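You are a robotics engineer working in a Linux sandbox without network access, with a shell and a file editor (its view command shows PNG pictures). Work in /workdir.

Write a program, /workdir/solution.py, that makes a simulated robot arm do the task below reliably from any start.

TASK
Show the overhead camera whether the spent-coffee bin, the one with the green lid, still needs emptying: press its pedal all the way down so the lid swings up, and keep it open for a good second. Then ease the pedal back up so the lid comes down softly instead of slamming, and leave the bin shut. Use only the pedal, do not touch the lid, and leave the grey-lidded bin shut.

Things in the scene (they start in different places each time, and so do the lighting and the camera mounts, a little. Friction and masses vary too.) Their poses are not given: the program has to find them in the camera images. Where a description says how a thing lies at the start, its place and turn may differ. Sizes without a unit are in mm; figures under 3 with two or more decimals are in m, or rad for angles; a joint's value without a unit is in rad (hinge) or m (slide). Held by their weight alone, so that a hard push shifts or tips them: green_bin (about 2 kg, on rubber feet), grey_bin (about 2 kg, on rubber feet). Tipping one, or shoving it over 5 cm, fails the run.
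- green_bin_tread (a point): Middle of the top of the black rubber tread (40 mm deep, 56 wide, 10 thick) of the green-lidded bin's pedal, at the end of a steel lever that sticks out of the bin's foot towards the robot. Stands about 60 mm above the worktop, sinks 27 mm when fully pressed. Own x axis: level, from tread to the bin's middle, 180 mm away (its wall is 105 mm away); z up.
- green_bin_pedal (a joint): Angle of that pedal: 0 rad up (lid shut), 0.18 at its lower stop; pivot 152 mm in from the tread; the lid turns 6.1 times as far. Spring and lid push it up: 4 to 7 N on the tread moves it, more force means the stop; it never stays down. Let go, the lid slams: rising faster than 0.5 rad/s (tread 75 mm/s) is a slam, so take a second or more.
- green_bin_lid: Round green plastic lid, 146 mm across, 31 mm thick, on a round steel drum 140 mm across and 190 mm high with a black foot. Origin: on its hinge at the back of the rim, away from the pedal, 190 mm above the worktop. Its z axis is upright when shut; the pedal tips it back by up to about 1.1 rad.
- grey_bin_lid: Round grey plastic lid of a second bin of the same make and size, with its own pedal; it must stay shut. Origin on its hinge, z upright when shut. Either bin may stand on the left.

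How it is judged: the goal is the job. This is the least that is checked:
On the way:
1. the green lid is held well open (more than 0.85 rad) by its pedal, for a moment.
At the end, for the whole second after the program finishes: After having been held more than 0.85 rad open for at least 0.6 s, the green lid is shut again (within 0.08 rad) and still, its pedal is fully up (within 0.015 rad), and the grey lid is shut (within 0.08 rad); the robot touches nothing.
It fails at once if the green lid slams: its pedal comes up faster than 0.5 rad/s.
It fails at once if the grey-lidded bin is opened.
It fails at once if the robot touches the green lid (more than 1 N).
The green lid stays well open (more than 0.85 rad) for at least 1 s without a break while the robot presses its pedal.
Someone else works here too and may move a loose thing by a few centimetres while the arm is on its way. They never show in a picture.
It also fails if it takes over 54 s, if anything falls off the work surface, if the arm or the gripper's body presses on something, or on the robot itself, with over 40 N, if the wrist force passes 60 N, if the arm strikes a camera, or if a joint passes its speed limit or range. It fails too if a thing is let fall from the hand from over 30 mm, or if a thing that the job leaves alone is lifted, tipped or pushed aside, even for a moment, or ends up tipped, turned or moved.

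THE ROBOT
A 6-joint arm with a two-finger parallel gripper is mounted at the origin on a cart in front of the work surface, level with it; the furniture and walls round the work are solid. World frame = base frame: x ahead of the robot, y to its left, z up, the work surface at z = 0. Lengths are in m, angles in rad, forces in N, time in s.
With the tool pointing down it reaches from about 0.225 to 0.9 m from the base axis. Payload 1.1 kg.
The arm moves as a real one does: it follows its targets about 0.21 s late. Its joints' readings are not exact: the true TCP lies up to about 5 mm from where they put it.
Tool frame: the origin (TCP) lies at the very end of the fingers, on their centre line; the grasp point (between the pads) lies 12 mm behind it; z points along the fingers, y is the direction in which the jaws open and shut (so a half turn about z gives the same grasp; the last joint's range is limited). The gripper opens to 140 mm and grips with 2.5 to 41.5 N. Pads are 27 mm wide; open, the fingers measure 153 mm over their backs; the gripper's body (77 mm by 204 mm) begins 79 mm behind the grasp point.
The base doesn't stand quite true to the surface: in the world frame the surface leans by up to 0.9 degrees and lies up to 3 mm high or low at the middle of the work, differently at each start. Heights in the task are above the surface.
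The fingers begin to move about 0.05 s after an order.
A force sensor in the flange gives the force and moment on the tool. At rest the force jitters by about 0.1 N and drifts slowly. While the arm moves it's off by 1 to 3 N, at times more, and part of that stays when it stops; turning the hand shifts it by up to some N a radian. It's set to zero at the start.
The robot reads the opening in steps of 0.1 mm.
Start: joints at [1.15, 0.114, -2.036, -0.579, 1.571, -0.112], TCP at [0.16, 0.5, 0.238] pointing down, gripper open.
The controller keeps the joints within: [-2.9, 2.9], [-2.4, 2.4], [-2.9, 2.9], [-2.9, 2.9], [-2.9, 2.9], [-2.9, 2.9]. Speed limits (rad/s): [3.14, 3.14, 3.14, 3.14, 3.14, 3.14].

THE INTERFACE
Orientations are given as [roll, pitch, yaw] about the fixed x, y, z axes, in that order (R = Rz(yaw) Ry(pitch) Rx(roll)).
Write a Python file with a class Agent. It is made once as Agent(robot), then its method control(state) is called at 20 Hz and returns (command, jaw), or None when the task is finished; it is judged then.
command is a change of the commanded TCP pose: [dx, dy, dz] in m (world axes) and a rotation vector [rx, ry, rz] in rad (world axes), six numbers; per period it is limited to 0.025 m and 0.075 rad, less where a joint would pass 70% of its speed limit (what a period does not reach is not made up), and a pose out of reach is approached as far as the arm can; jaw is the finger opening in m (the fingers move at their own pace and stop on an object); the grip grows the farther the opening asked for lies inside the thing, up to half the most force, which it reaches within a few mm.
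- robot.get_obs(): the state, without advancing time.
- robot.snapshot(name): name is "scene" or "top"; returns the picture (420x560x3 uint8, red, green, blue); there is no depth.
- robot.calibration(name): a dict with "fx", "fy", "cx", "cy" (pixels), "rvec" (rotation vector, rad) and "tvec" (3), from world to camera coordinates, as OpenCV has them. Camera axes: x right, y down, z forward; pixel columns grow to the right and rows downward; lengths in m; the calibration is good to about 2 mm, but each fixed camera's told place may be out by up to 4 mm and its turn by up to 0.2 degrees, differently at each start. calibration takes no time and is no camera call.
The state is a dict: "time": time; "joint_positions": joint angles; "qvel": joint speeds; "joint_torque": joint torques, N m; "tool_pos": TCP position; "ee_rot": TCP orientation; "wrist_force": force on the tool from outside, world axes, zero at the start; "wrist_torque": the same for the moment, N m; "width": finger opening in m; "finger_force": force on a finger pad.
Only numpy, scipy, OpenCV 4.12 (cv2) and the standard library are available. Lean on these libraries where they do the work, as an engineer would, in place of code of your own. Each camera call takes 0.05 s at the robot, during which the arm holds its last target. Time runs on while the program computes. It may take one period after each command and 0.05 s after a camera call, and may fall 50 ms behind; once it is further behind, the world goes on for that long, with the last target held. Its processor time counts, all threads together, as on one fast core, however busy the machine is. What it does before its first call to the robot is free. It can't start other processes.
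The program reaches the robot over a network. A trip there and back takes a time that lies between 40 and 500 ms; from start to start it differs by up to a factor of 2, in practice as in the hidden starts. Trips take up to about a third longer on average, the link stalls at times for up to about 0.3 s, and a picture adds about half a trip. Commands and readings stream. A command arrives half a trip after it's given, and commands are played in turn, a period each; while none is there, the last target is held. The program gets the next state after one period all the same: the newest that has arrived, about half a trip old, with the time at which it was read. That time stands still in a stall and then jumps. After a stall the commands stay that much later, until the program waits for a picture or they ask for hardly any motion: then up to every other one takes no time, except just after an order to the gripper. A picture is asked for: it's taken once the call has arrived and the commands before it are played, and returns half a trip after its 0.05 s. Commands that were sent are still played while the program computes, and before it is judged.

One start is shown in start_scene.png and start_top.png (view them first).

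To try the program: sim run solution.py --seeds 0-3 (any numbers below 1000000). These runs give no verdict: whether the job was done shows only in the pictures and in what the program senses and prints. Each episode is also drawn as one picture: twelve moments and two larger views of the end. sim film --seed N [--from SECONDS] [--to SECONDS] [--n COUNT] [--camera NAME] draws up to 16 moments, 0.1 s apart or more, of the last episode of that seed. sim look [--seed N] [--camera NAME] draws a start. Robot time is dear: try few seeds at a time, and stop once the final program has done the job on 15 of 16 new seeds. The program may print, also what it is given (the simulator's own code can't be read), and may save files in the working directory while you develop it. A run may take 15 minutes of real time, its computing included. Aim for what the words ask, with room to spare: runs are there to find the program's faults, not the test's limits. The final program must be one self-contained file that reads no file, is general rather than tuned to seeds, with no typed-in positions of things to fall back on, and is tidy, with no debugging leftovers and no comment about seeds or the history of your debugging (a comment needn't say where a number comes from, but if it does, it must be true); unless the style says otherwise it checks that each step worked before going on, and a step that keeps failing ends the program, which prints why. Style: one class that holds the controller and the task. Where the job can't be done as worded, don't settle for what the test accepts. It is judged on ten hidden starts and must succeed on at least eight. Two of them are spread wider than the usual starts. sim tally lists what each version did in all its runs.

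View /workdir/start_scene.png

View /workdir/start_top.png

```bash
cd /workdir; ls -la; sim --help; sim run --help; sim look --help; sim film --help; nproc
```

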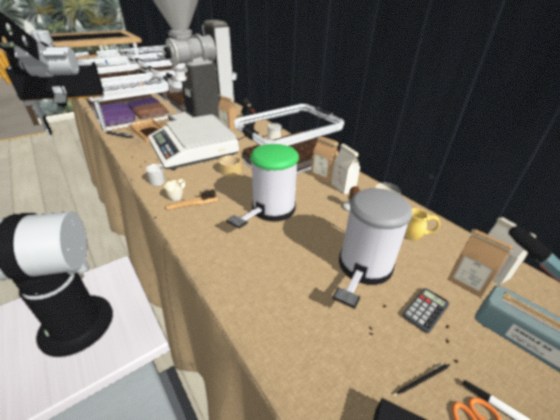

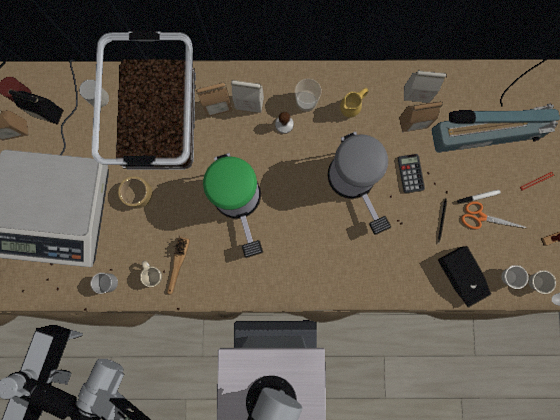

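```text
total 780
drwxr-xr-x  3 agent agent   4096 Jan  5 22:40 .
drwxr-xr-x 23 root  root    4096 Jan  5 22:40 ..
drwxr-xr-x  2 agent agent   4096 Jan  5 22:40 pics
-rw-r--r--  1 agent agent 372614 Jan  1  1970 start_scene.png
-rw-r--r--  1 agent agent 409965 Jan  1  1970 start_top.png
usage: sim [-h] {run,look,film,tally} ...

positional arguments:
  {run,look,film,tally}

options:
  -h, --help            show this help message and exit
usage: sim run [-h] [--seeds SEEDS] [--film] program

positional arguments:
  program

options:
  -h, --help     show this help message and exit
  --seeds SEEDS
  --film
usage: sim look [-h] [--seed SEED] [--camera CAMERA]

options:
  -h, --help       show this help message and exit
  --seed SEED
  --camera CAMERA
usage: sim film [-h] [--seed SEED] [--from START] [--to STOP] [--n N]
                [--camera CAMERA]

options:
  -h, --help       show this help message and exit
  --seed SEED
  --from START
  --to STOP
  --n N
  --camera CAMERA
4
```

```bash
cd /workdir; for s in 0 1 2; do sim look --seed $s; done; sim look --seed 3 --camera top; ls pics; python -c "import cv2,scipy;print(scipy.__version__)"; python -c "import matplotlib"; sim tally
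```

```text
picture: /workdir/pics/look_1.png
picture: /workdir/pics/look_2.png
picture: /workdir/pics/look_3.png
picture: /workdir/pics/look_4.png
look_1.png
look_2.png
look_3.png
look_4.png
1.16.1
no runs yet
Traceback (most recent call last):
  File "<string>", line 1, in <module>
    import matplotlib
ModuleNotFoundError: No module named 'matplotlib'
```

View /workdir/pics/look_1.png

View /workdir/pics/look_4.png

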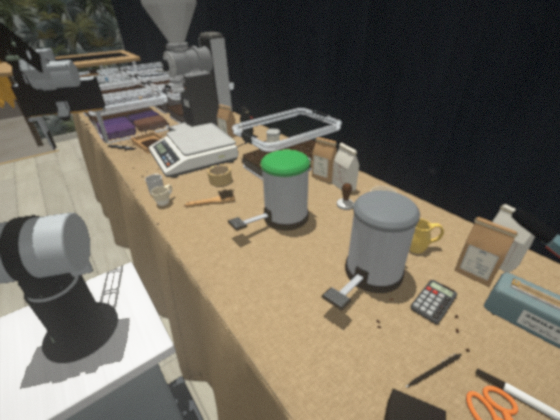

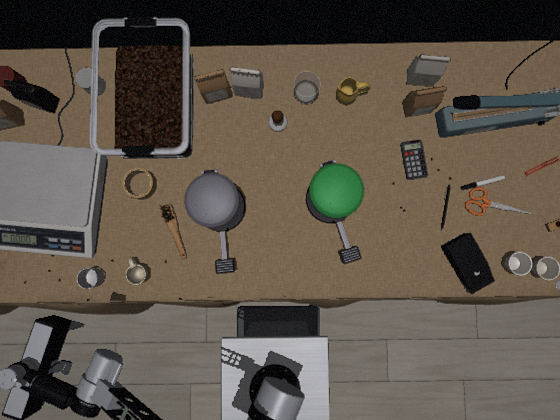

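```bash
cd /workdir; mkdir -p data; cat > grab.py <<'E'
import numpy as np, pickle, os, time
class Agent:
    def __init__(s, robot): s.r=robot
    def control(s, st):
        d={n:(s.r.snapshot(n), s.r.calibration(n)) for n in ("top","scene")}
        d['st']=st
        k=len(os.listdir('/workdir/data'))
        pickle.dump(d,open('/workdir/data/%d.pkl'%time.time_ns(),'wb'))
        print(k, s.r.get_obs()['time'])
        if k==0: print(st, d['top'][1], d['scene'][1])
        return None
E
time sim run grab.py --seeds 0-11; ls data
```

```text
seed 0: ran (1.91 s)
  peaks (forces smoothed over 0.04 s; joint_speed as a share of its limit): {'wrist_N': 0.03, 'joint_speed': 0.0}
  printed:
    2 0.5167
seed 1: ran (2.0 s)
  peaks (forces smoothed over 0.04 s; joint_speed as a share of its limit): {'wrist_N': 0.02, 'joint_speed': 0.0}
  printed:
    3 0.6083
seed 2: ran (1.89 s)
  peaks (forces smoothed over 0.04 s; joint_speed as a share of its limit): {'wrist_N': 0.02, 'joint_speed': 0.0}
  printed:
    1 0.5167
seed 3: ran (1.94 s)
  peaks (forces smoothed over 0.04 s; joint_speed as a share of its limit): {'wrist_N': 0.03, 'joint_speed': 0.0}
  printed:
    0 0.5333
    {'time': 0.0, 'joint_positions': array([ 1.14999422,  0.11381817, -2.0357352 , -0.57775546,  1.5708091 ,
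           -0.11200034]), 'qvel': array([-6.10762715e-04,  8.74475875e-04,  4.08083185e-04,  1.57804270e-03,
           -7.15917837e-05, -6.79025939e-04]), 'joint_torque': array([ 1.81367389e-01, -1.48903979e+01,  1.11211208e+01, -2.13950688e+00,
            2.53778479e-02, -6.72144641e-03]), 'tool_pos': array([0.15945429, 0.49995194, 0.23830236]), 'ee_rot': array([-3.14146802e+00,  9.93875403e-04,  1.26199461e+00]), 'wrist_force': array([0., 0., 0.]), 'wrist_torque': array([-0.0105407 ,  0.00165096,  0.00803544]), 'finger_force': 0.0, 'width': 0.13968} {'fx': 484.135574665365, 'fy': 484.135574665365, 'cx': 282.2710363131802, 'cy': 206.24842103349292, 'rvec': array([ 2.14628426, -2.17428491,  0.11033896]), 'tvec': array([-0.02688603,  0.53800603,  1.41971495])} {'fx': 310.99052092039585, 'fy': 310.99052092039585, 'cx': 280.0119043758294, 'cy': 204.01533198969346, 'rvec': array([ 2.07477089, -0.63263315,  0.38723979]), 'tvec': array([-0.45189557,  0.26934451,  0.69247187])}
seed 4: ran (1.9 s)
  peaks (forces smoothed over 0.04 s; joint_speed as a share of its limit): {'wrist_N': 0.02, 'joint_speed': 0.0}
  printed:
    6 0.5
seed 5: ran (2.11 s)
  peaks (forces smoothed over 0.04 s; joint_speed as a share of its limit): {'wrist_N': 0.02, 'joint_speed': 0.0}
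  printed:
    5 0.725
seed 6: ran (1.95 s)
  peaks (forces smoothed over 0.04 s; joint_speed as a share of its limit): {'wrist_N': 0.02, 'joint_speed': 0.0}
  printed:
    4 0.5583
seed 7: ran (1.91 s)
  peaks (forces smoothed over 0.04 s; joint_speed as a share of its limit): {'wrist_N': 0.01, 'joint_speed': 0.0}
  printed:
    7 0.5333
seed 8: ran (2.03 s)
  peaks (forces smoothed over 0.04 s; joint_speed as a share of its limit): {'wrist_N': 0.01, 'joint_speed': 0.0}
  printed:
    11 0.6417
seed 9: ran (2.08 s)
  peaks (forces smoothed over 0.04 s; joint_speed as a share of its limit): {'wrist_N': 0.01, 'joint_speed': 0.0}
  printed:
    10 0.675
seed 10: ran (1.77 s)
  peaks (forces smoothed over 0.04 s; joint_speed as a share of its limit): {'wrist_N': 0.02, 'joint_speed': 0.0}
  printed:
    8 0.4083
seed 11: ran (1.76 s)
  peaks (forces smoothed over 0.04 s; joint_speed as a share of its limit): {'wrist_N': 0.02, 'joint_speed': 0.0}
  printed:
    9 0.4
12 run
1799214439376854276.pkl
1799214439429021534.pkl
1799214439486496250.pkl
1799214439621603661.pkl
1799214444939964126.pkl
1799214444991576423.pkl
1799214445040184195.pkl
1799214445125267242.pkl
1799214450053253475.pkl
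1799214450092465804.pkl
1799214450213275934.pkl
1799214450625151577.pkl

real	0m16.215s
user	0m0.024s
sys	0m0.008s
```

```bash
cd /workdir; cat > v.py <<'E'
import pickle,glob,cv2,numpy as np
D=[pickle.load(open(f,'rb')) for f in sorted(glob.glob('data/*.pkl'))]
T=[cv2.resize(d['top'][0][110:310,150:430],None,fx=1.7,fy=1.7,interpolation=cv2.INTER_CUBIC) for d in D]
cv2.imwrite('m.png',np.vstack([np.hstack(T[i:i+4]) for i in (0,4,8)])[...,::-1])
T=[cv2.resize(d['scene'][0][120:340,170:450],None,fx=1.7,fy=1.7,interpolation=cv2.INTER_CUBIC) for d in D]
cv2.imwrite('m2.png',np.vstack([np.hstack(T[i:i+4]) for i in (0,4,8)])[...,::-1])
for d in D:
  print(*[(-cv2.Rodrigues(d[n][1]['rvec'])[0].T@d[n][1]['tvec']).round(3) for n in('top','scene')])
E
python v.py
```

View /workdir/m.png

View /workdir/m2.png

```text
[ 0.377 -0.045  1.47 ] [ 0.105 -0.605  0.616]
[ 0.38  -0.054  1.478] [ 0.104 -0.62   0.615]
[ 0.397 -0.033  1.458] [ 0.11  -0.617  0.61 ]
[ 0.417 -0.031  1.454] [ 0.133 -0.593  0.622]
[ 0.399 -0.056  1.483] [ 0.134 -0.587  0.643]
[ 0.375 -0.052  1.479] [ 0.116 -0.593  0.607]
[ 0.414 -0.03   1.454] [ 0.127 -0.589  0.645]
[ 0.391 -0.04   1.449] [ 0.092 -0.614  0.602]
[ 0.402 -0.044  1.486] [ 0.103 -0.596  0.615]
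[ 0.368 -0.027  1.446] [ 0.094 -0.585  0.632]
[ 0.386 -0.031  1.476] [ 0.114 -0.577  0.62 ]
[ 0.381 -0.024  1.47 ] [ 0.097 -0.592  0.637]
```

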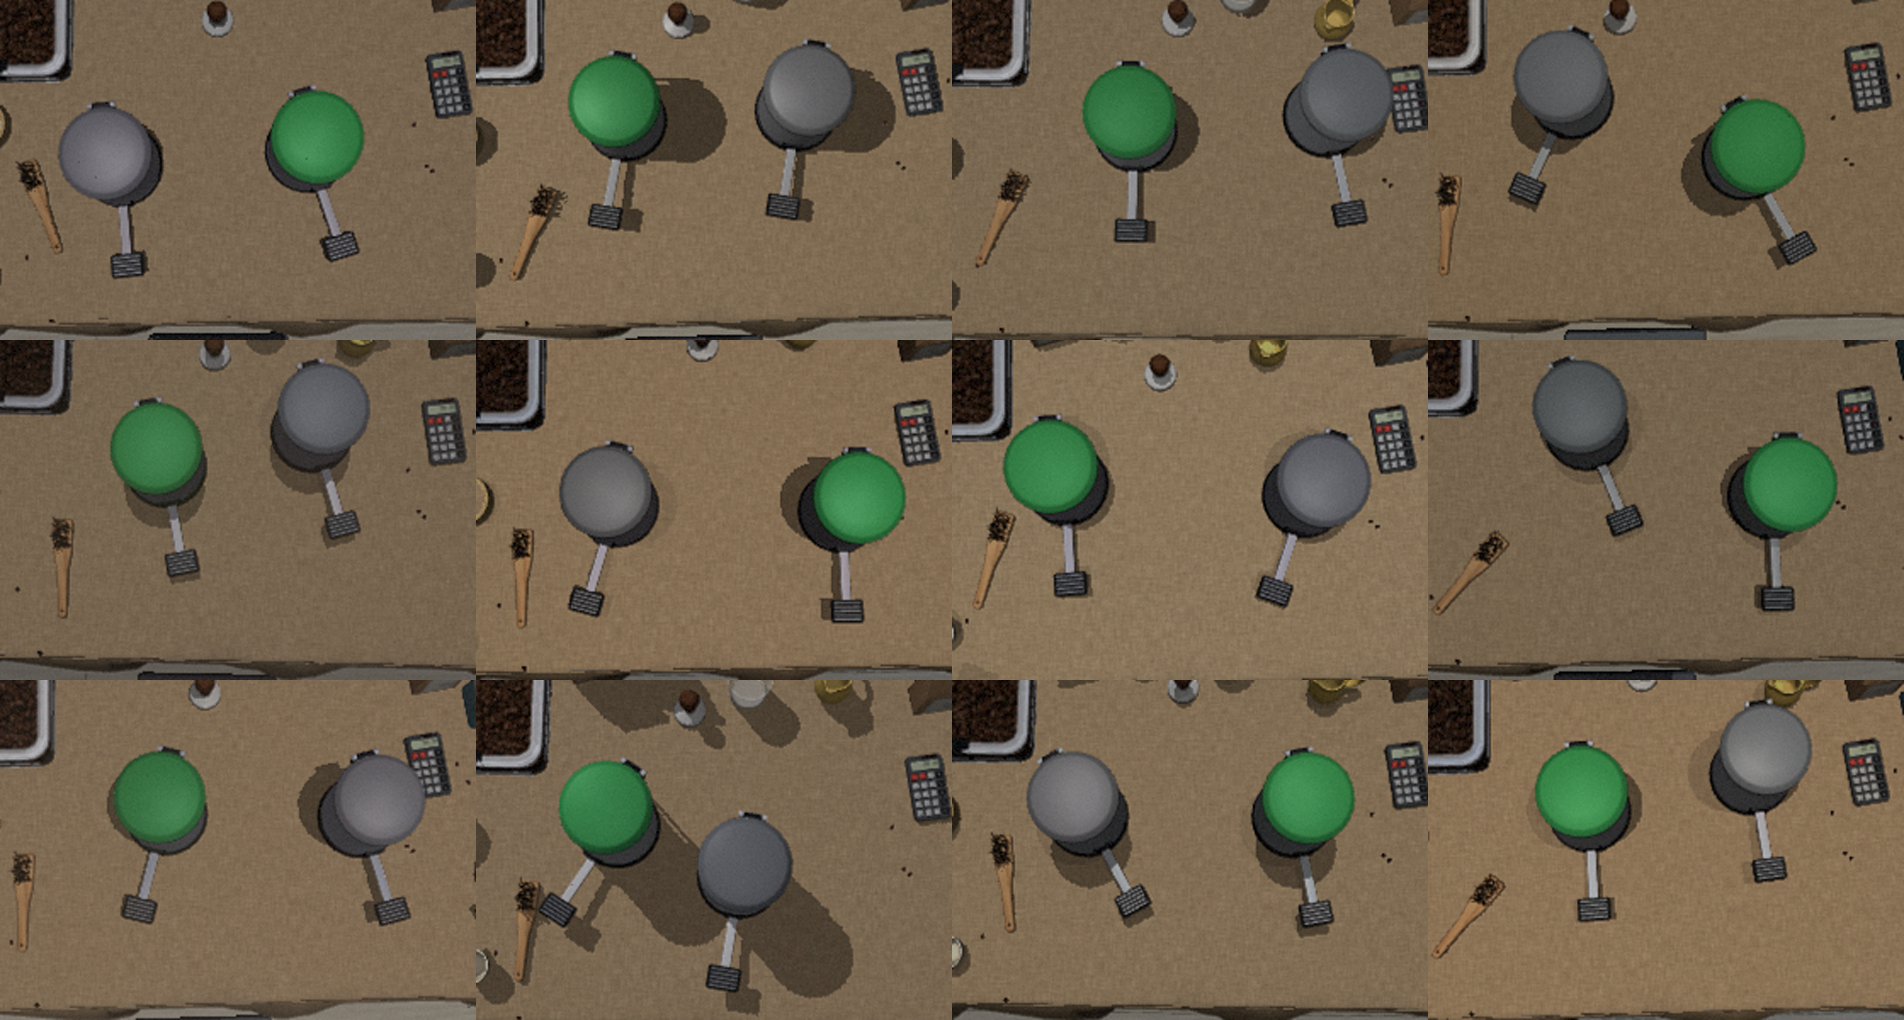

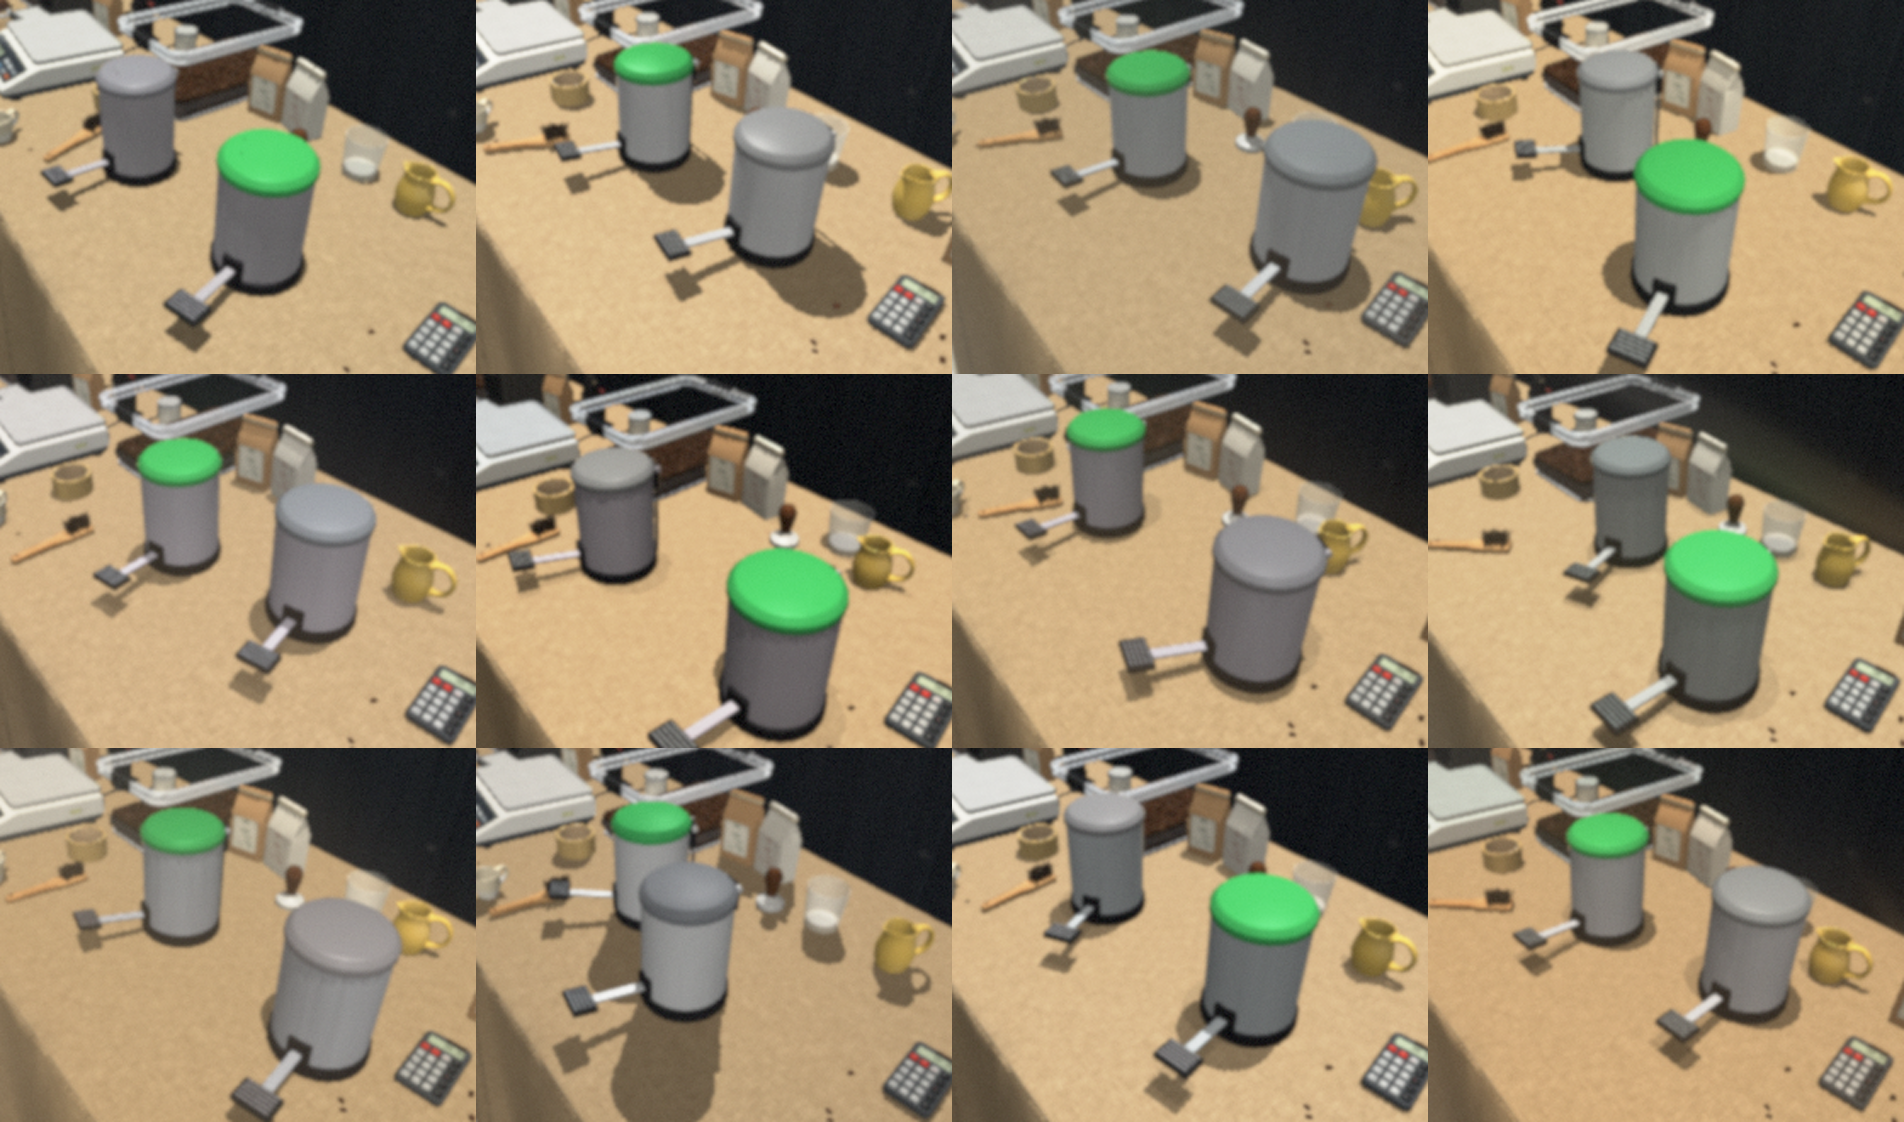

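```bash
cd /workdir; cat > solution.py <<'E'
"""Open the green-lidded pedal bin for the overhead camera, then let it shut softly."""
from collections import deque

import cv2
import numpy as np
from scipy.optimize import least_squares
from scipy.spatial.transform import Rotation

PERIOD = 0.05
UP = np.array([0.0, 0.0, 1.0])

# Bin and gripper geometry (m).
LID_RADIUS = 0.073
LID_EDGE_Z = 0.200
TREAD_Z = 0.060
TREAD_HALF = np.array([0.020, 0.028])
TREAD_TO_BIN = 0.180
HAND_HALF = np.array([0.039, 0.102])

# Plan views: the overhead picture resampled on a level plane (m).
VIEW_ORIGIN = np.array([0.15, -0.60])
VIEW_SHAPE = (400, 600)
CELL = 0.002

# Approach (m).
TRAVEL_Z = 0.26
HOVER_Z = 0.090
LOOK_Z = 0.13
LOOK_BACK = 0.10
MIN_REACH = 0.26
MOVED = 0.005

# Pressing (m, m/s, N, s).
TOUCH_SPEED = 0.007
TOUCH_FORCE = 2.5
FREE_STROKE = 0.019
MAX_STROKE = 0.034
CREEP_SPEED = 0.0015
STOP_RISE = 2.5
RELEASE_SPEED = 0.012
SHOW_TIME = 2.0

ATTEMPTS = 3


class Agent:
    """The task is a generator that yields one motion command per control period.

    A step that does not work raises RuntimeError with the reason.
    """

    def __init__(self, robot):
        self.robot = robot
        self.camera = robot.calibration("top")
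        self.state = None
        self.fresh = False
        self.readings = deque(maxlen=40)
        self.target = None
        self.task = self.run()

    def control(self, state):
        self.fresh = self.state is None or state["time"] > self.state["time"]
        self.state = state
        if self.fresh:
            self.readings.append((state["tool_pos"][2], state["wrist_force"][2]))
        command = next(self.task, None)
        return None if command is None else (command, 0.0)

    # ---- Vision ----

    def plan_view(self, picture, height):
        """Resample the overhead picture on a level plane: rows are x, columns are y."""
        cam = self.camera
        intrinsics = np.array([[cam["fx"], 0, cam["cx"]], [0, cam["fy"], cam["cy"]], [0, 0, 1]])
        rot = Rotation.from_rotvec(np.ravel(cam["rvec"])).as_matrix()
        corner = rot @ np.append(VIEW_ORIGIN, height) + np.ravel(cam["tvec"])
        homography = intrinsics @ np.column_stack([rot[:, 1] * CELL, rot[:, 0] * CELL, corner])
        return cv2.warpPerspective(picture, homography, VIEW_SHAPE[::-1],
                                   flags=cv2.INTER_LINEAR | cv2.WARP_INVERSE_MAP)

    @staticmethod
    def green_mask(view):
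        return cv2.inRange(cv2.cvtColor(view, cv2.COLOR_RGB2HSV), (45, 90, 30), (85, 255, 255))

    @staticmethod
    def greyness(view):
        """1 for colourless cells, 0 for cells as colourful as the worktop, lit or shaded."""
        smooth = cv2.GaussianBlur(view.astype(np.float32), (0, 0), 1.0)
        red, green, blue = cv2.split(smooth)
        warmth = (np.maximum(red, green) - blue) / (red + green + blue + 30)
        return np.clip(1 - warmth / np.median(warmth), 0, 1)

    def find_green_lid(self, picture):
        """Centre (x, y) of the green lid, or None unless it shows as a level, shut disc."""
        mask = self.green_mask(self.plan_view(picture, LID_EDGE_Z))
        contours, _ = cv2.findContours(mask, cv2.RETR_EXTERNAL, cv2.CHAIN_APPROX_NONE)
        for contour in sorted(contours, key=cv2.contourArea, reverse=True):
            if cv2.contourArea(contour) * CELL**2 < 0.6 * np.pi * LID_RADIUS**2:
                break
            edge = VIEW_ORIGIN + CELL * contour[:, 0, ::-1]
            fit = least_squares(lambda c: np.linalg.norm(edge - c, axis=1) - LID_RADIUS,
                                edge.mean(axis=0), loss="cauchy", f_scale=CELL)
            if np.mean(np.abs(fit.fun) < 2 * CELL) > 0.6:
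                return fit.x
        return None

    def find_grey_lid(self, picture):
        """Centre (x, y) of the lid-sized circle that is most evenly grey, or None."""
        view = self.plan_view(picture, LID_EDGE_Z)
        radius = LID_RADIUS / CELL
        half = int(radius) + 12
        distance = np.hypot(*np.mgrid[-half:half + 1, -half:half + 1])
        disc, ring = distance < radius, (distance > radius + 2) & (distance < half)
        kernel = (disc / disc.sum() - ring / ring.sum()).astype(np.float32)
        _, score, _, cell = cv2.minMaxLoc(cv2.filter2D(self.greyness(view), -1, kernel))
        self.dbg = score
        return VIEW_ORIGIN + CELL * np.array(cell[::-1]) if score > 0.45 else None

    def find_tread(self, picture, centre):
        """Middle (x, y) of the tread of the bin at centre, or None.

        It is a dark, colourless rectangle with a colourless lever that leads to the bin.
        """
        view = self.plan_view(picture, TREAD_Z)
        grey = self.greyness(view)
        red = view[..., 0].astype(np.float32)
        black = grey * np.clip(2 * (1 - red / np.median(red)), 0, 1)

        along, across = np.mgrid[-0.029:0.071:CELL, -0.037:0.038:CELL].reshape(2, -1)
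        tread = (np.abs(along) < TREAD_HALF[0]) & (np.abs(across) < TREAD_HALF[1])
        lever = (along > 0.024) & (np.abs(across) < 0.008)
        beside = (along > 0.024) & (np.abs(across) > 0.014)
        border = (along < 0.030) & ~tread & ~lever

        heading, reach = np.mgrid[-1.6:1.6:0.008, -0.008:0.009:CELL].reshape(2, -1, 1)
        reach = reach + TREAD_TO_BIN
        cos, sin = np.cos(heading), np.sin(heading)
        x, y = centre - VIEW_ORIGIN
        rows = np.float32((x + (along - reach) * cos - across * sin) / CELL)
        cols = np.float32((y + (along - reach) * sin + across * cos) / CELL)

        def contrast(image, inside, outside):
            weights = np.float32(inside / inside.sum() - outside / outside.sum())
            return cv2.remap(image, cols, rows, cv2.INTER_LINEAR) @ weights

        tread_score, lever_score = contrast(black, tread, border), contrast(grey, lever, beside)
        best = np.argmax(tread_score + 0.5 * lever_score)
        self.dbg = tread_score[best], lever_score[best], reach[best], heading[best]
        if tread_score[best] < 0.3 or lever_score[best] < 0.2:
            return None
        return centre - reach[best] * np.append(cos[best], sin[best])

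    # ---- Motion ----

    def run(self):
        yield
E
cat > tv.py <<'E'
import pickle,glob,cv2,numpy as np,time
from solution import *
np.set_printoptions(precision=3,suppress=True)
T=[]
for f in sorted(glob.glob('data/*.pkl')):
    d=pickle.load(open(f,'rb'))
    class R:
        def calibration(s,n): return d[n][1]
    a=Agent(R()); p=d['top'][0]; t0=time.process_time()
    c=a.find_green_lid(p); g=a.find_grey_lid(p); gs=a.dbg; t=a.find_tread(p,c)
    print(c,g,round(gs,2),t,np.hstack(a.dbg),round(time.process_time()-t0,3))
    im=cv2.resize(p,None,fx=2,fy=2,interpolation=cv2.INTER_CUBIC); k=d['top'][1]
    K=np.array([[k['fx'],0,k['cx']],[0,k['fy'],k['cy']],[0,0,1]])
    for q in ([*c,.2],[*g,.2],[*t,.06]):
        u=cv2.projectPoints(np.array([q]),k['rvec'],k['tvec'],K,None)[0].ravel()*2+.5
        cv2.circle(im,tuple(u.round().astype(int)),3,(255,0,0),-1)
    T.append(im[240:600,340:820])
cv2.imwrite('m.png',np.vstack([np.hstack(T[i:i+4]) for i in (0,4,8)])[...,::-1])
E
python tv.py
```

View /workdir/m.png

```text
[ 0.56  -0.178] [0.538 0.148] 0.8 [ 0.391 -0.227] [0.703 0.95  0.176 0.28 ] 0.312
[0.627 0.098] [ 0.632 -0.208] 0.73 [0.453 0.133] [ 0.762  0.879  0.178 -0.2  ] 0.463
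[0.622 0.051] [ 0.368 -0.51 ] 0.64 [0.444 0.055] [ 0.796  0.944  0.178 -0.024] 0.479
[ 0.538 -0.202] [0.646 0.094] 0.76 [ 0.377 -0.282] [0.769 0.869 0.18  0.464] 0.505
[0.608 0.066] [ 0.676 -0.196] 0.77 [0.432 0.029] [0.65  0.916 0.18  0.208] 0.505
[ 0.536 -0.287] [0.55  0.106] 0.81 [ 0.358 -0.282] [ 0.702  0.907  0.178 -0.024] 0.514
[0.612 0.149] [ 0.574 -0.264] 0.74 [0.433 0.137] [0.799 0.953 0.18  0.064] 0.516
[ 0.545 -0.268] [0.666 0.052] 0.76 [ 0.369 -0.265] [ 0.783  0.912  0.176 -0.016] 0.495
[0.604 0.046] [ 0.576 -0.282] 0.61 [0.431 0.094] [ 0.611  0.949  0.18  -0.272] 0.477
[0.597 0.115] [ 0.508 -0.096] 0.9 [0.445 0.209] [ 0.811  0.92   0.178 -0.552] 0.496
[ 0.607 -0.224] [0.6   0.142] 0.75 [ 0.429 -0.255] [0.664 0.954 0.18  0.176] 0.528
[0.62  0.067] [ 0.68  -0.224] 0.71 [0.442 0.058] [0.706 0.946 0.178 0.048] 0.486
```

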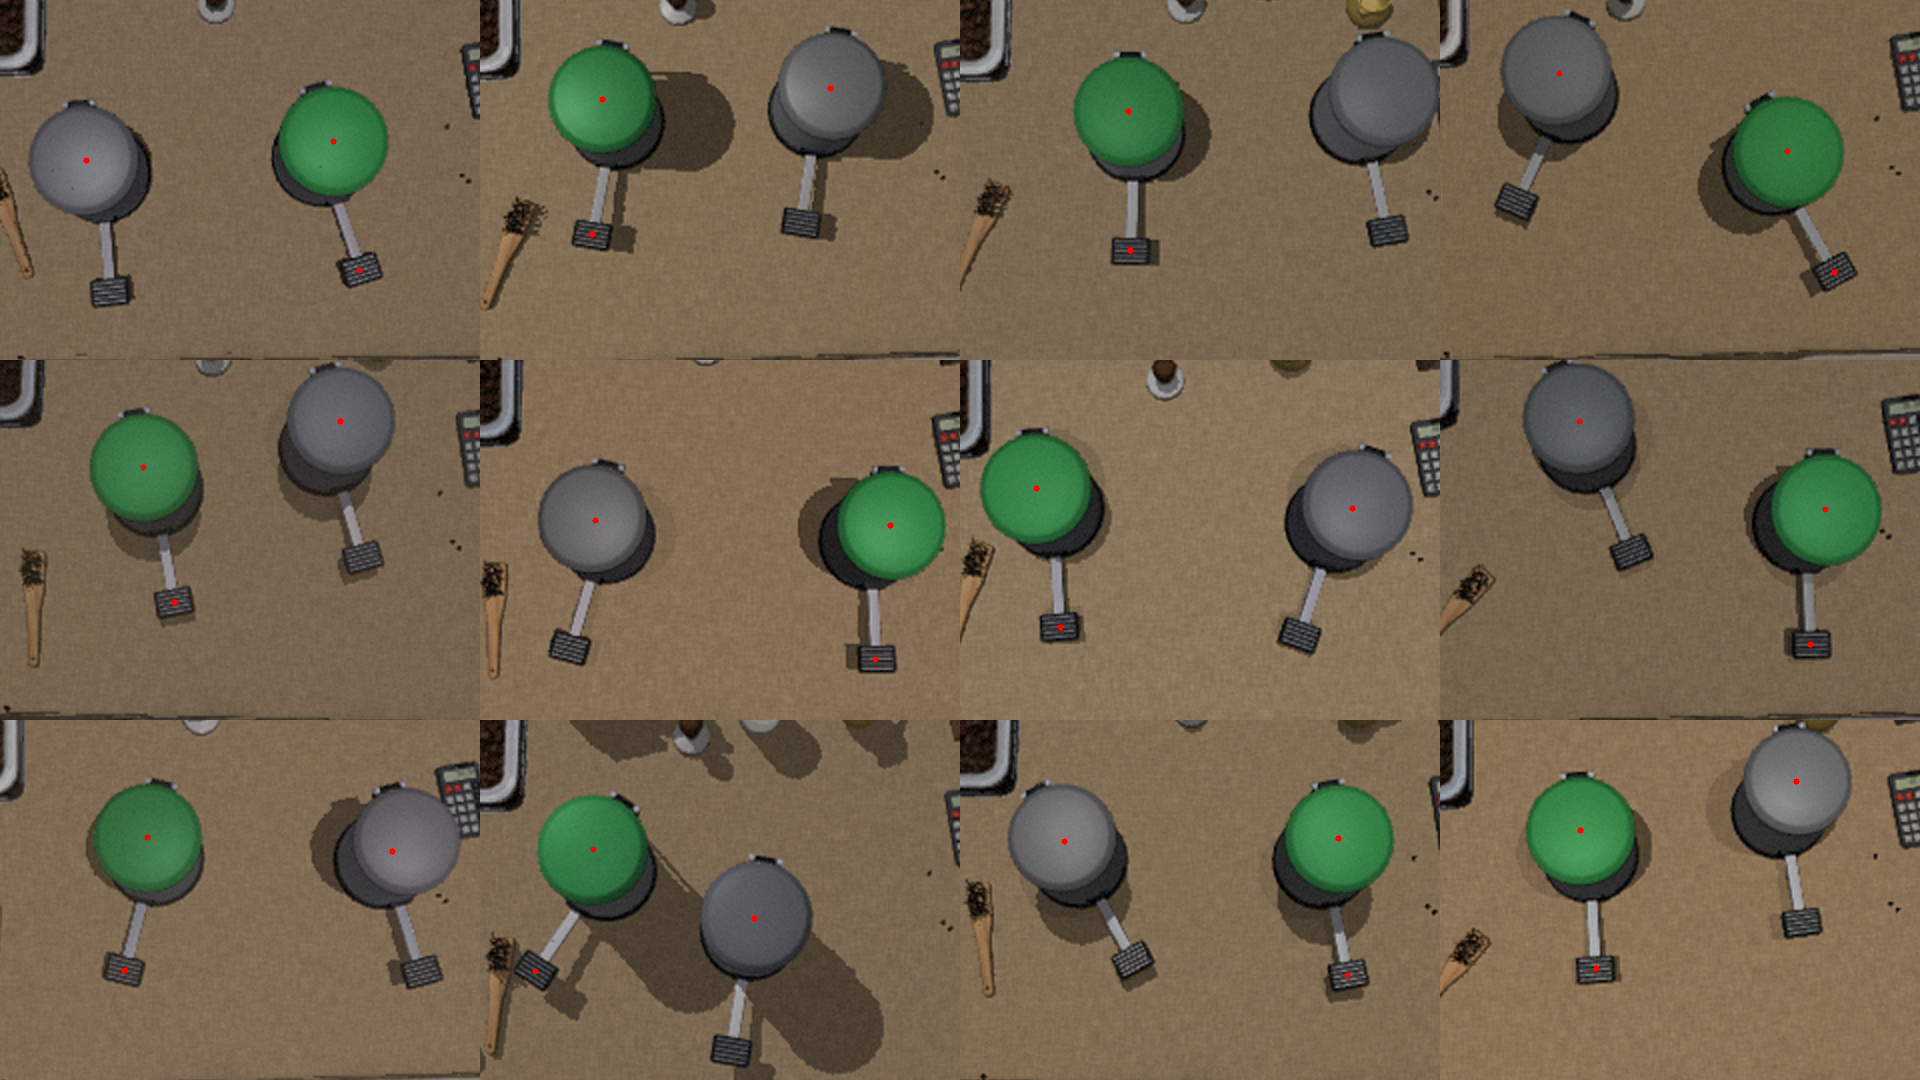

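```bash
cd /workdir; python - <<'E'
s=open('solution.py').read()
a=s.index('    def find_grey_lid'); b=s.index('    def find_tread')
s=s[:a]+'''    def find_grey_lid(self, picture):
        """Centre (x, y) of the clearest lid-sized circle that is grey inside, or None."""
        view = self.plan_view(picture, LID_EDGE_Z)
        grey = self.greyness(view)
        radius = round(LID_RADIUS / CELL)
        circles = cv2.HoughCircles(cv2.GaussianBlur(view[..., 2], (0, 0), 1.0), cv2.HOUGH_GRADIENT,
                                   dp=1.5, minDist=radius, param1=40, param2=20,
                                   minRadius=radius - 3, maxRadius=radius + 3)
        rows, cols = np.indices(VIEW_SHAPE, sparse=True)
        for col, row, _ in [] if circles is None else circles[0]:
            if np.percentile(grey[np.hypot(rows - row, cols - col) < radius - 3], 5) > 0.4:
                return VIEW_ORIGIN + CELL * np.array([row, col])
        return None

'''+s[b:]
s=s.replace("return cv2.remap(image, cols, rows, cv2.INTER_LINEAR) @ weights","return (cv2.remap(image, cols, rows, cv2.INTER_LINEAR) * weights).sum(axis=1)")
a=s.index('    # ---- Motion')
s=s[:a]+'''    def locate(self):
        """Look for the green bin; returns its centre, its tread and the hand's yaw to press it."""
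        for _ in range(ATTEMPTS):
            picture = self.robot.snapshot("top")
            centre = self.find_green_lid(picture)
            tread = None if centre is None else self.find_tread(picture, centre)
            if tread is not None:
                print("DBG", self.state["time"], centre, tread, np.hstack(self.dbg), self.find_grey_lid(picture))
                return centre, tread, self.hand_yaw(centre, tread, self.find_grey_lid(picture))
        raise RuntimeError("cannot see the green bin with its lid shut and its pedal")

    @staticmethod
    def hand_yaw(centre, tread, grey_centre):
        """Hold the wide gripper body across the lever, turned if needed to clear the grey bin."""
        lever = centre - tread
        turns = np.linspace(-0.6, 0.6, 25)
        yaws = np.arctan2(lever[1], lever[0]) + turns
        clearance = np.full(len(yaws), 0.05)
        for obstacle in (centre, grey_centre):
            if obstacle is not None:
                local = Rotation.from_rotvec(np.outer(-yaws, UP)).apply([*(obstacle - tread), 0])
                outside = np.maximum(np.abs(local[:, :2]) - HAND_HALF, 0)
                clearance = np.minimum(clearance, np.linalg.norm(outside, axis=1) - LID_RADIUS)
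        return yaws[np.argmax(clearance - 0.005 * np.abs(turns))]

    # ---- Motion ----

    def step(self, shift=(0, 0, 0), turn=(0, 0, 0)):
        """One period's command; keeps track of the commanded pose."""
        self.target = self.target + shift
        self.attitude = Rotation.from_rotvec(turn) * self.attitude
        return np.concatenate([shift, turn]).astype(float)

    def wait(self, seconds):
        end = self.state["time"] + seconds
        while self.state["time"] < end:
            yield self.step()

    def move(self, position, yaw=None, speed=0.15):
        """Straight, smoothly started and stopped move; with a yaw, the tool ends pointing down."""
        shift, turn = position - self.target, np.zeros(3)
        if yaw is not None:
            turn = (Rotation.from_euler("xyz", [np.pi, 0, yaw]) * self.attitude.inv()).as_rotvec()
        duration = max(np.linalg.norm(shift) / speed, np.linalg.norm(turn) / 0.7, 0.5)
        progress = 0.5 - 0.5 * np.cos(np.linspace(0, np.pi, round(duration / PERIOD) + 1))
        for share in np.diff(progress):
            yield self.step(share * shift, share * turn)

    def settle(self):
        """Wait until the readings show the arm at rest on its target."""
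        end = self.state["time"] + 3.0
        while (np.linalg.norm(self.state["tool_pos"] - self.target) > 0.003
               or np.abs(self.state["qvel"]).max() > 0.01):
            if self.state["time"] > end:
                raise RuntimeError("the arm did not reach its target")
            yield self.step()

    def run(self):
        self.target = np.array(self.state["tool_pos"])
        self.attitude = Rotation.from_euler("xyz", self.state["ee_rot"])
        centre, tread, yaw = self.locate()
        spot = tread - LOOK_BACK * np.array([np.cos(yaw), np.sin(yaw)])
        yield from self.move([*spot, TRAVEL_Z], yaw, 0.25)
        yield from self.move([*spot, LOOK_Z])
        yield from self.settle()
        centre, tread, yaw = self.locate()
        yield from self.move([*tread, HOVER_Z], yaw)
        yield from self.settle()
        print(self.find_green_lid(self.robot.snapshot("top")) - centre)
        yield from self.move([*tread, 0.075])
        yield from self.settle()
        yield from self.wait(0.3)
        f0 = self.readings[-1][1]
        while self.readings[-1][1] - f0 < TOUCH_FORCE and self.target[2] > 0.04:
            yield self.step(-UP * TOUCH_SPEED * PERIOD)
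        top = self.readings[-1][0]
        print("top", top, f0)
        while self.target[2] > top - FREE_STROKE:
            yield self.step(-UP * TOUCH_SPEED * PERIOD)
        while self.readings[-1][1] - f0 < 8.5 and self.target[2] > top - 0.030:
            yield self.step(-UP * CREEP_SPEED * PERIOD)
        yield from self.wait(1.0)
        self.robot.snapshot("top"); self.robot.snapshot("scene")
        yield from self.wait(1.5)
        while self.target[2] < top + 0.008:
            yield self.step(UP * RELEASE_SPEED * PERIOD)
        yield from self.move([*tread, LOOK_Z])
        yield from self.settle()
'''
open('solution.py','w').write(s)
E
sed -i 's/gs=a.dbg/gs=0/' tv.py; python tv.py
cat > logtail.py <<'E'

import pickle as _p, time as _t
_A=Agent
class _R:
    def __init__(s,r): s.r=r; s.pics=[]
    def calibration(s,n): return s.r.calibration(n)
    def get_obs(s): return s.r.get_obs()
    def snapshot(s,n):
        p=s.r.snapshot(n); s.pics.append((n,p)); return p
class Agent(_A):
    def __init__(s,r):
        s._log=[]; super().__init__(_R(r))
    def control(s,st):
        o=super().control(st)
        s._log.append([st['time'],*s.target,*st['tool_pos'],*st['wrist_force'],*st['wrist_torque']])
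        if o is None:
            n='/workdir/logs/%d.pkl'%(_t.time_ns()//1000%10**11)
            _p.dump(dict(log=np.array(s._log),pics=s.robot.pics,cal={k:s.robot.calibration(k) for k in('top','scene')}),open(n,'wb')); print(n)
        return o
E
mkdir -p logs; cat solution.py logtail.py > dev.py; sim run dev.py --seeds 0-1
```

```text
[ 0.56  -0.178] [0.524 0.134] 0 [ 0.391 -0.227] [0.703 0.95  0.176 0.28 ] 0.298
[0.627 0.098] [ 0.635 -0.208] 0 [0.453 0.133] [ 0.762  0.879  0.178 -0.2  ] 0.236
[0.622 0.051] [ 0.652 -0.283] 0 [0.444 0.055] [ 0.796  0.944  0.178 -0.024] 0.188
[ 0.538 -0.202] [0.652 0.095] 0 [ 0.377 -0.282] [0.769 0.869 0.18  0.464] 0.186
[0.608 0.066] [ 0.683 -0.202] 0 [0.432 0.029] [0.65  0.916 0.18  0.208] 0.17
[ 0.536 -0.287] [0.554 0.11 ] 0 [ 0.358 -0.282] [ 0.702  0.907  0.178 -0.024] 0.175
[0.612 0.149] [ 0.581 -0.274] 0 [0.433 0.137] [0.799 0.953 0.18  0.064] 0.187
[ 0.545 -0.268] [0.674 0.053] 0 [ 0.369 -0.265] [ 0.783  0.912  0.176 -0.016] 0.201
[0.604 0.046] [ 0.587 -0.304] 0 [0.431 0.094] [ 0.611  0.949  0.18  -0.272] 0.181
[0.597 0.115] [ 0.518 -0.098] 0 [0.445 0.209] [ 0.811  0.92   0.178 -0.552] 0.184
[ 0.607 -0.224] [0.611 0.149] 0 [ 0.429 -0.255] [0.664 0.954 0.18  0.176] 0.178
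[0.62  0.067] [ 0.686 -0.226] 0 [0.442 0.058] [0.706 0.946 0.178 0.048] 0.173
seed 0: ran (26.03 s, 0.48 s of it while the program computed)
  peaks (forces smoothed over 0.04 s; joint_speed as a share of its limit): {'wrist_N': 14.94, 'joint_speed': 0.34}
  printed:
    DBG 0.0 [0.62192906 0.05078369] [0.44398033 0.05505528] [ 0.79550087  0.94412798  0.178      -0.024     ] [ 0.6525     -0.28349999]
    DBG 3.9583 [0.62187171 0.0508417 ] [0.44392297 0.05511329] [ 0.79154968  0.94225216  0.178      -0.024     ] [ 0.64650002 -0.28649998]
    [ 2.82366643e-06 -9.19223068e-05]
    top 0.0631051371543716 0.009759780980942939
    /workdir/logs/15709618851.pkl
seed 1: ran (29.29 s, 0.42 s of it while the program computed)
  peaks (forces smoothed over 0.04 s; joint_speed as a share of its limit): {'wrist_N': 14.28, 'joint_speed': 0.52}
  printed:
    DBG 0.0 [ 0.53788936 -0.20162644] [ 0.37692084 -0.28218161] [0.76880479 0.86890423 0.18       0.464     ] [0.6525     0.09450003]
    DBG 5.3917 [ 0.53784707 -0.20170514] [ 0.37687855 -0.28226031] [0.76855159 0.87050235 0.18       0.464     ] [0.6525     0.09750005]
    [1.02785096e-04 1.52241844e-05]
    top 0.062065986230559596 0.5471736884719771
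    /workdir/logs/15712303306.pkl
seed 0 drawn, picture: /workdir/pics/film_14_0.png
seed 1 drawn, picture: /workdir/pics/film_14_1.png
2 run
```

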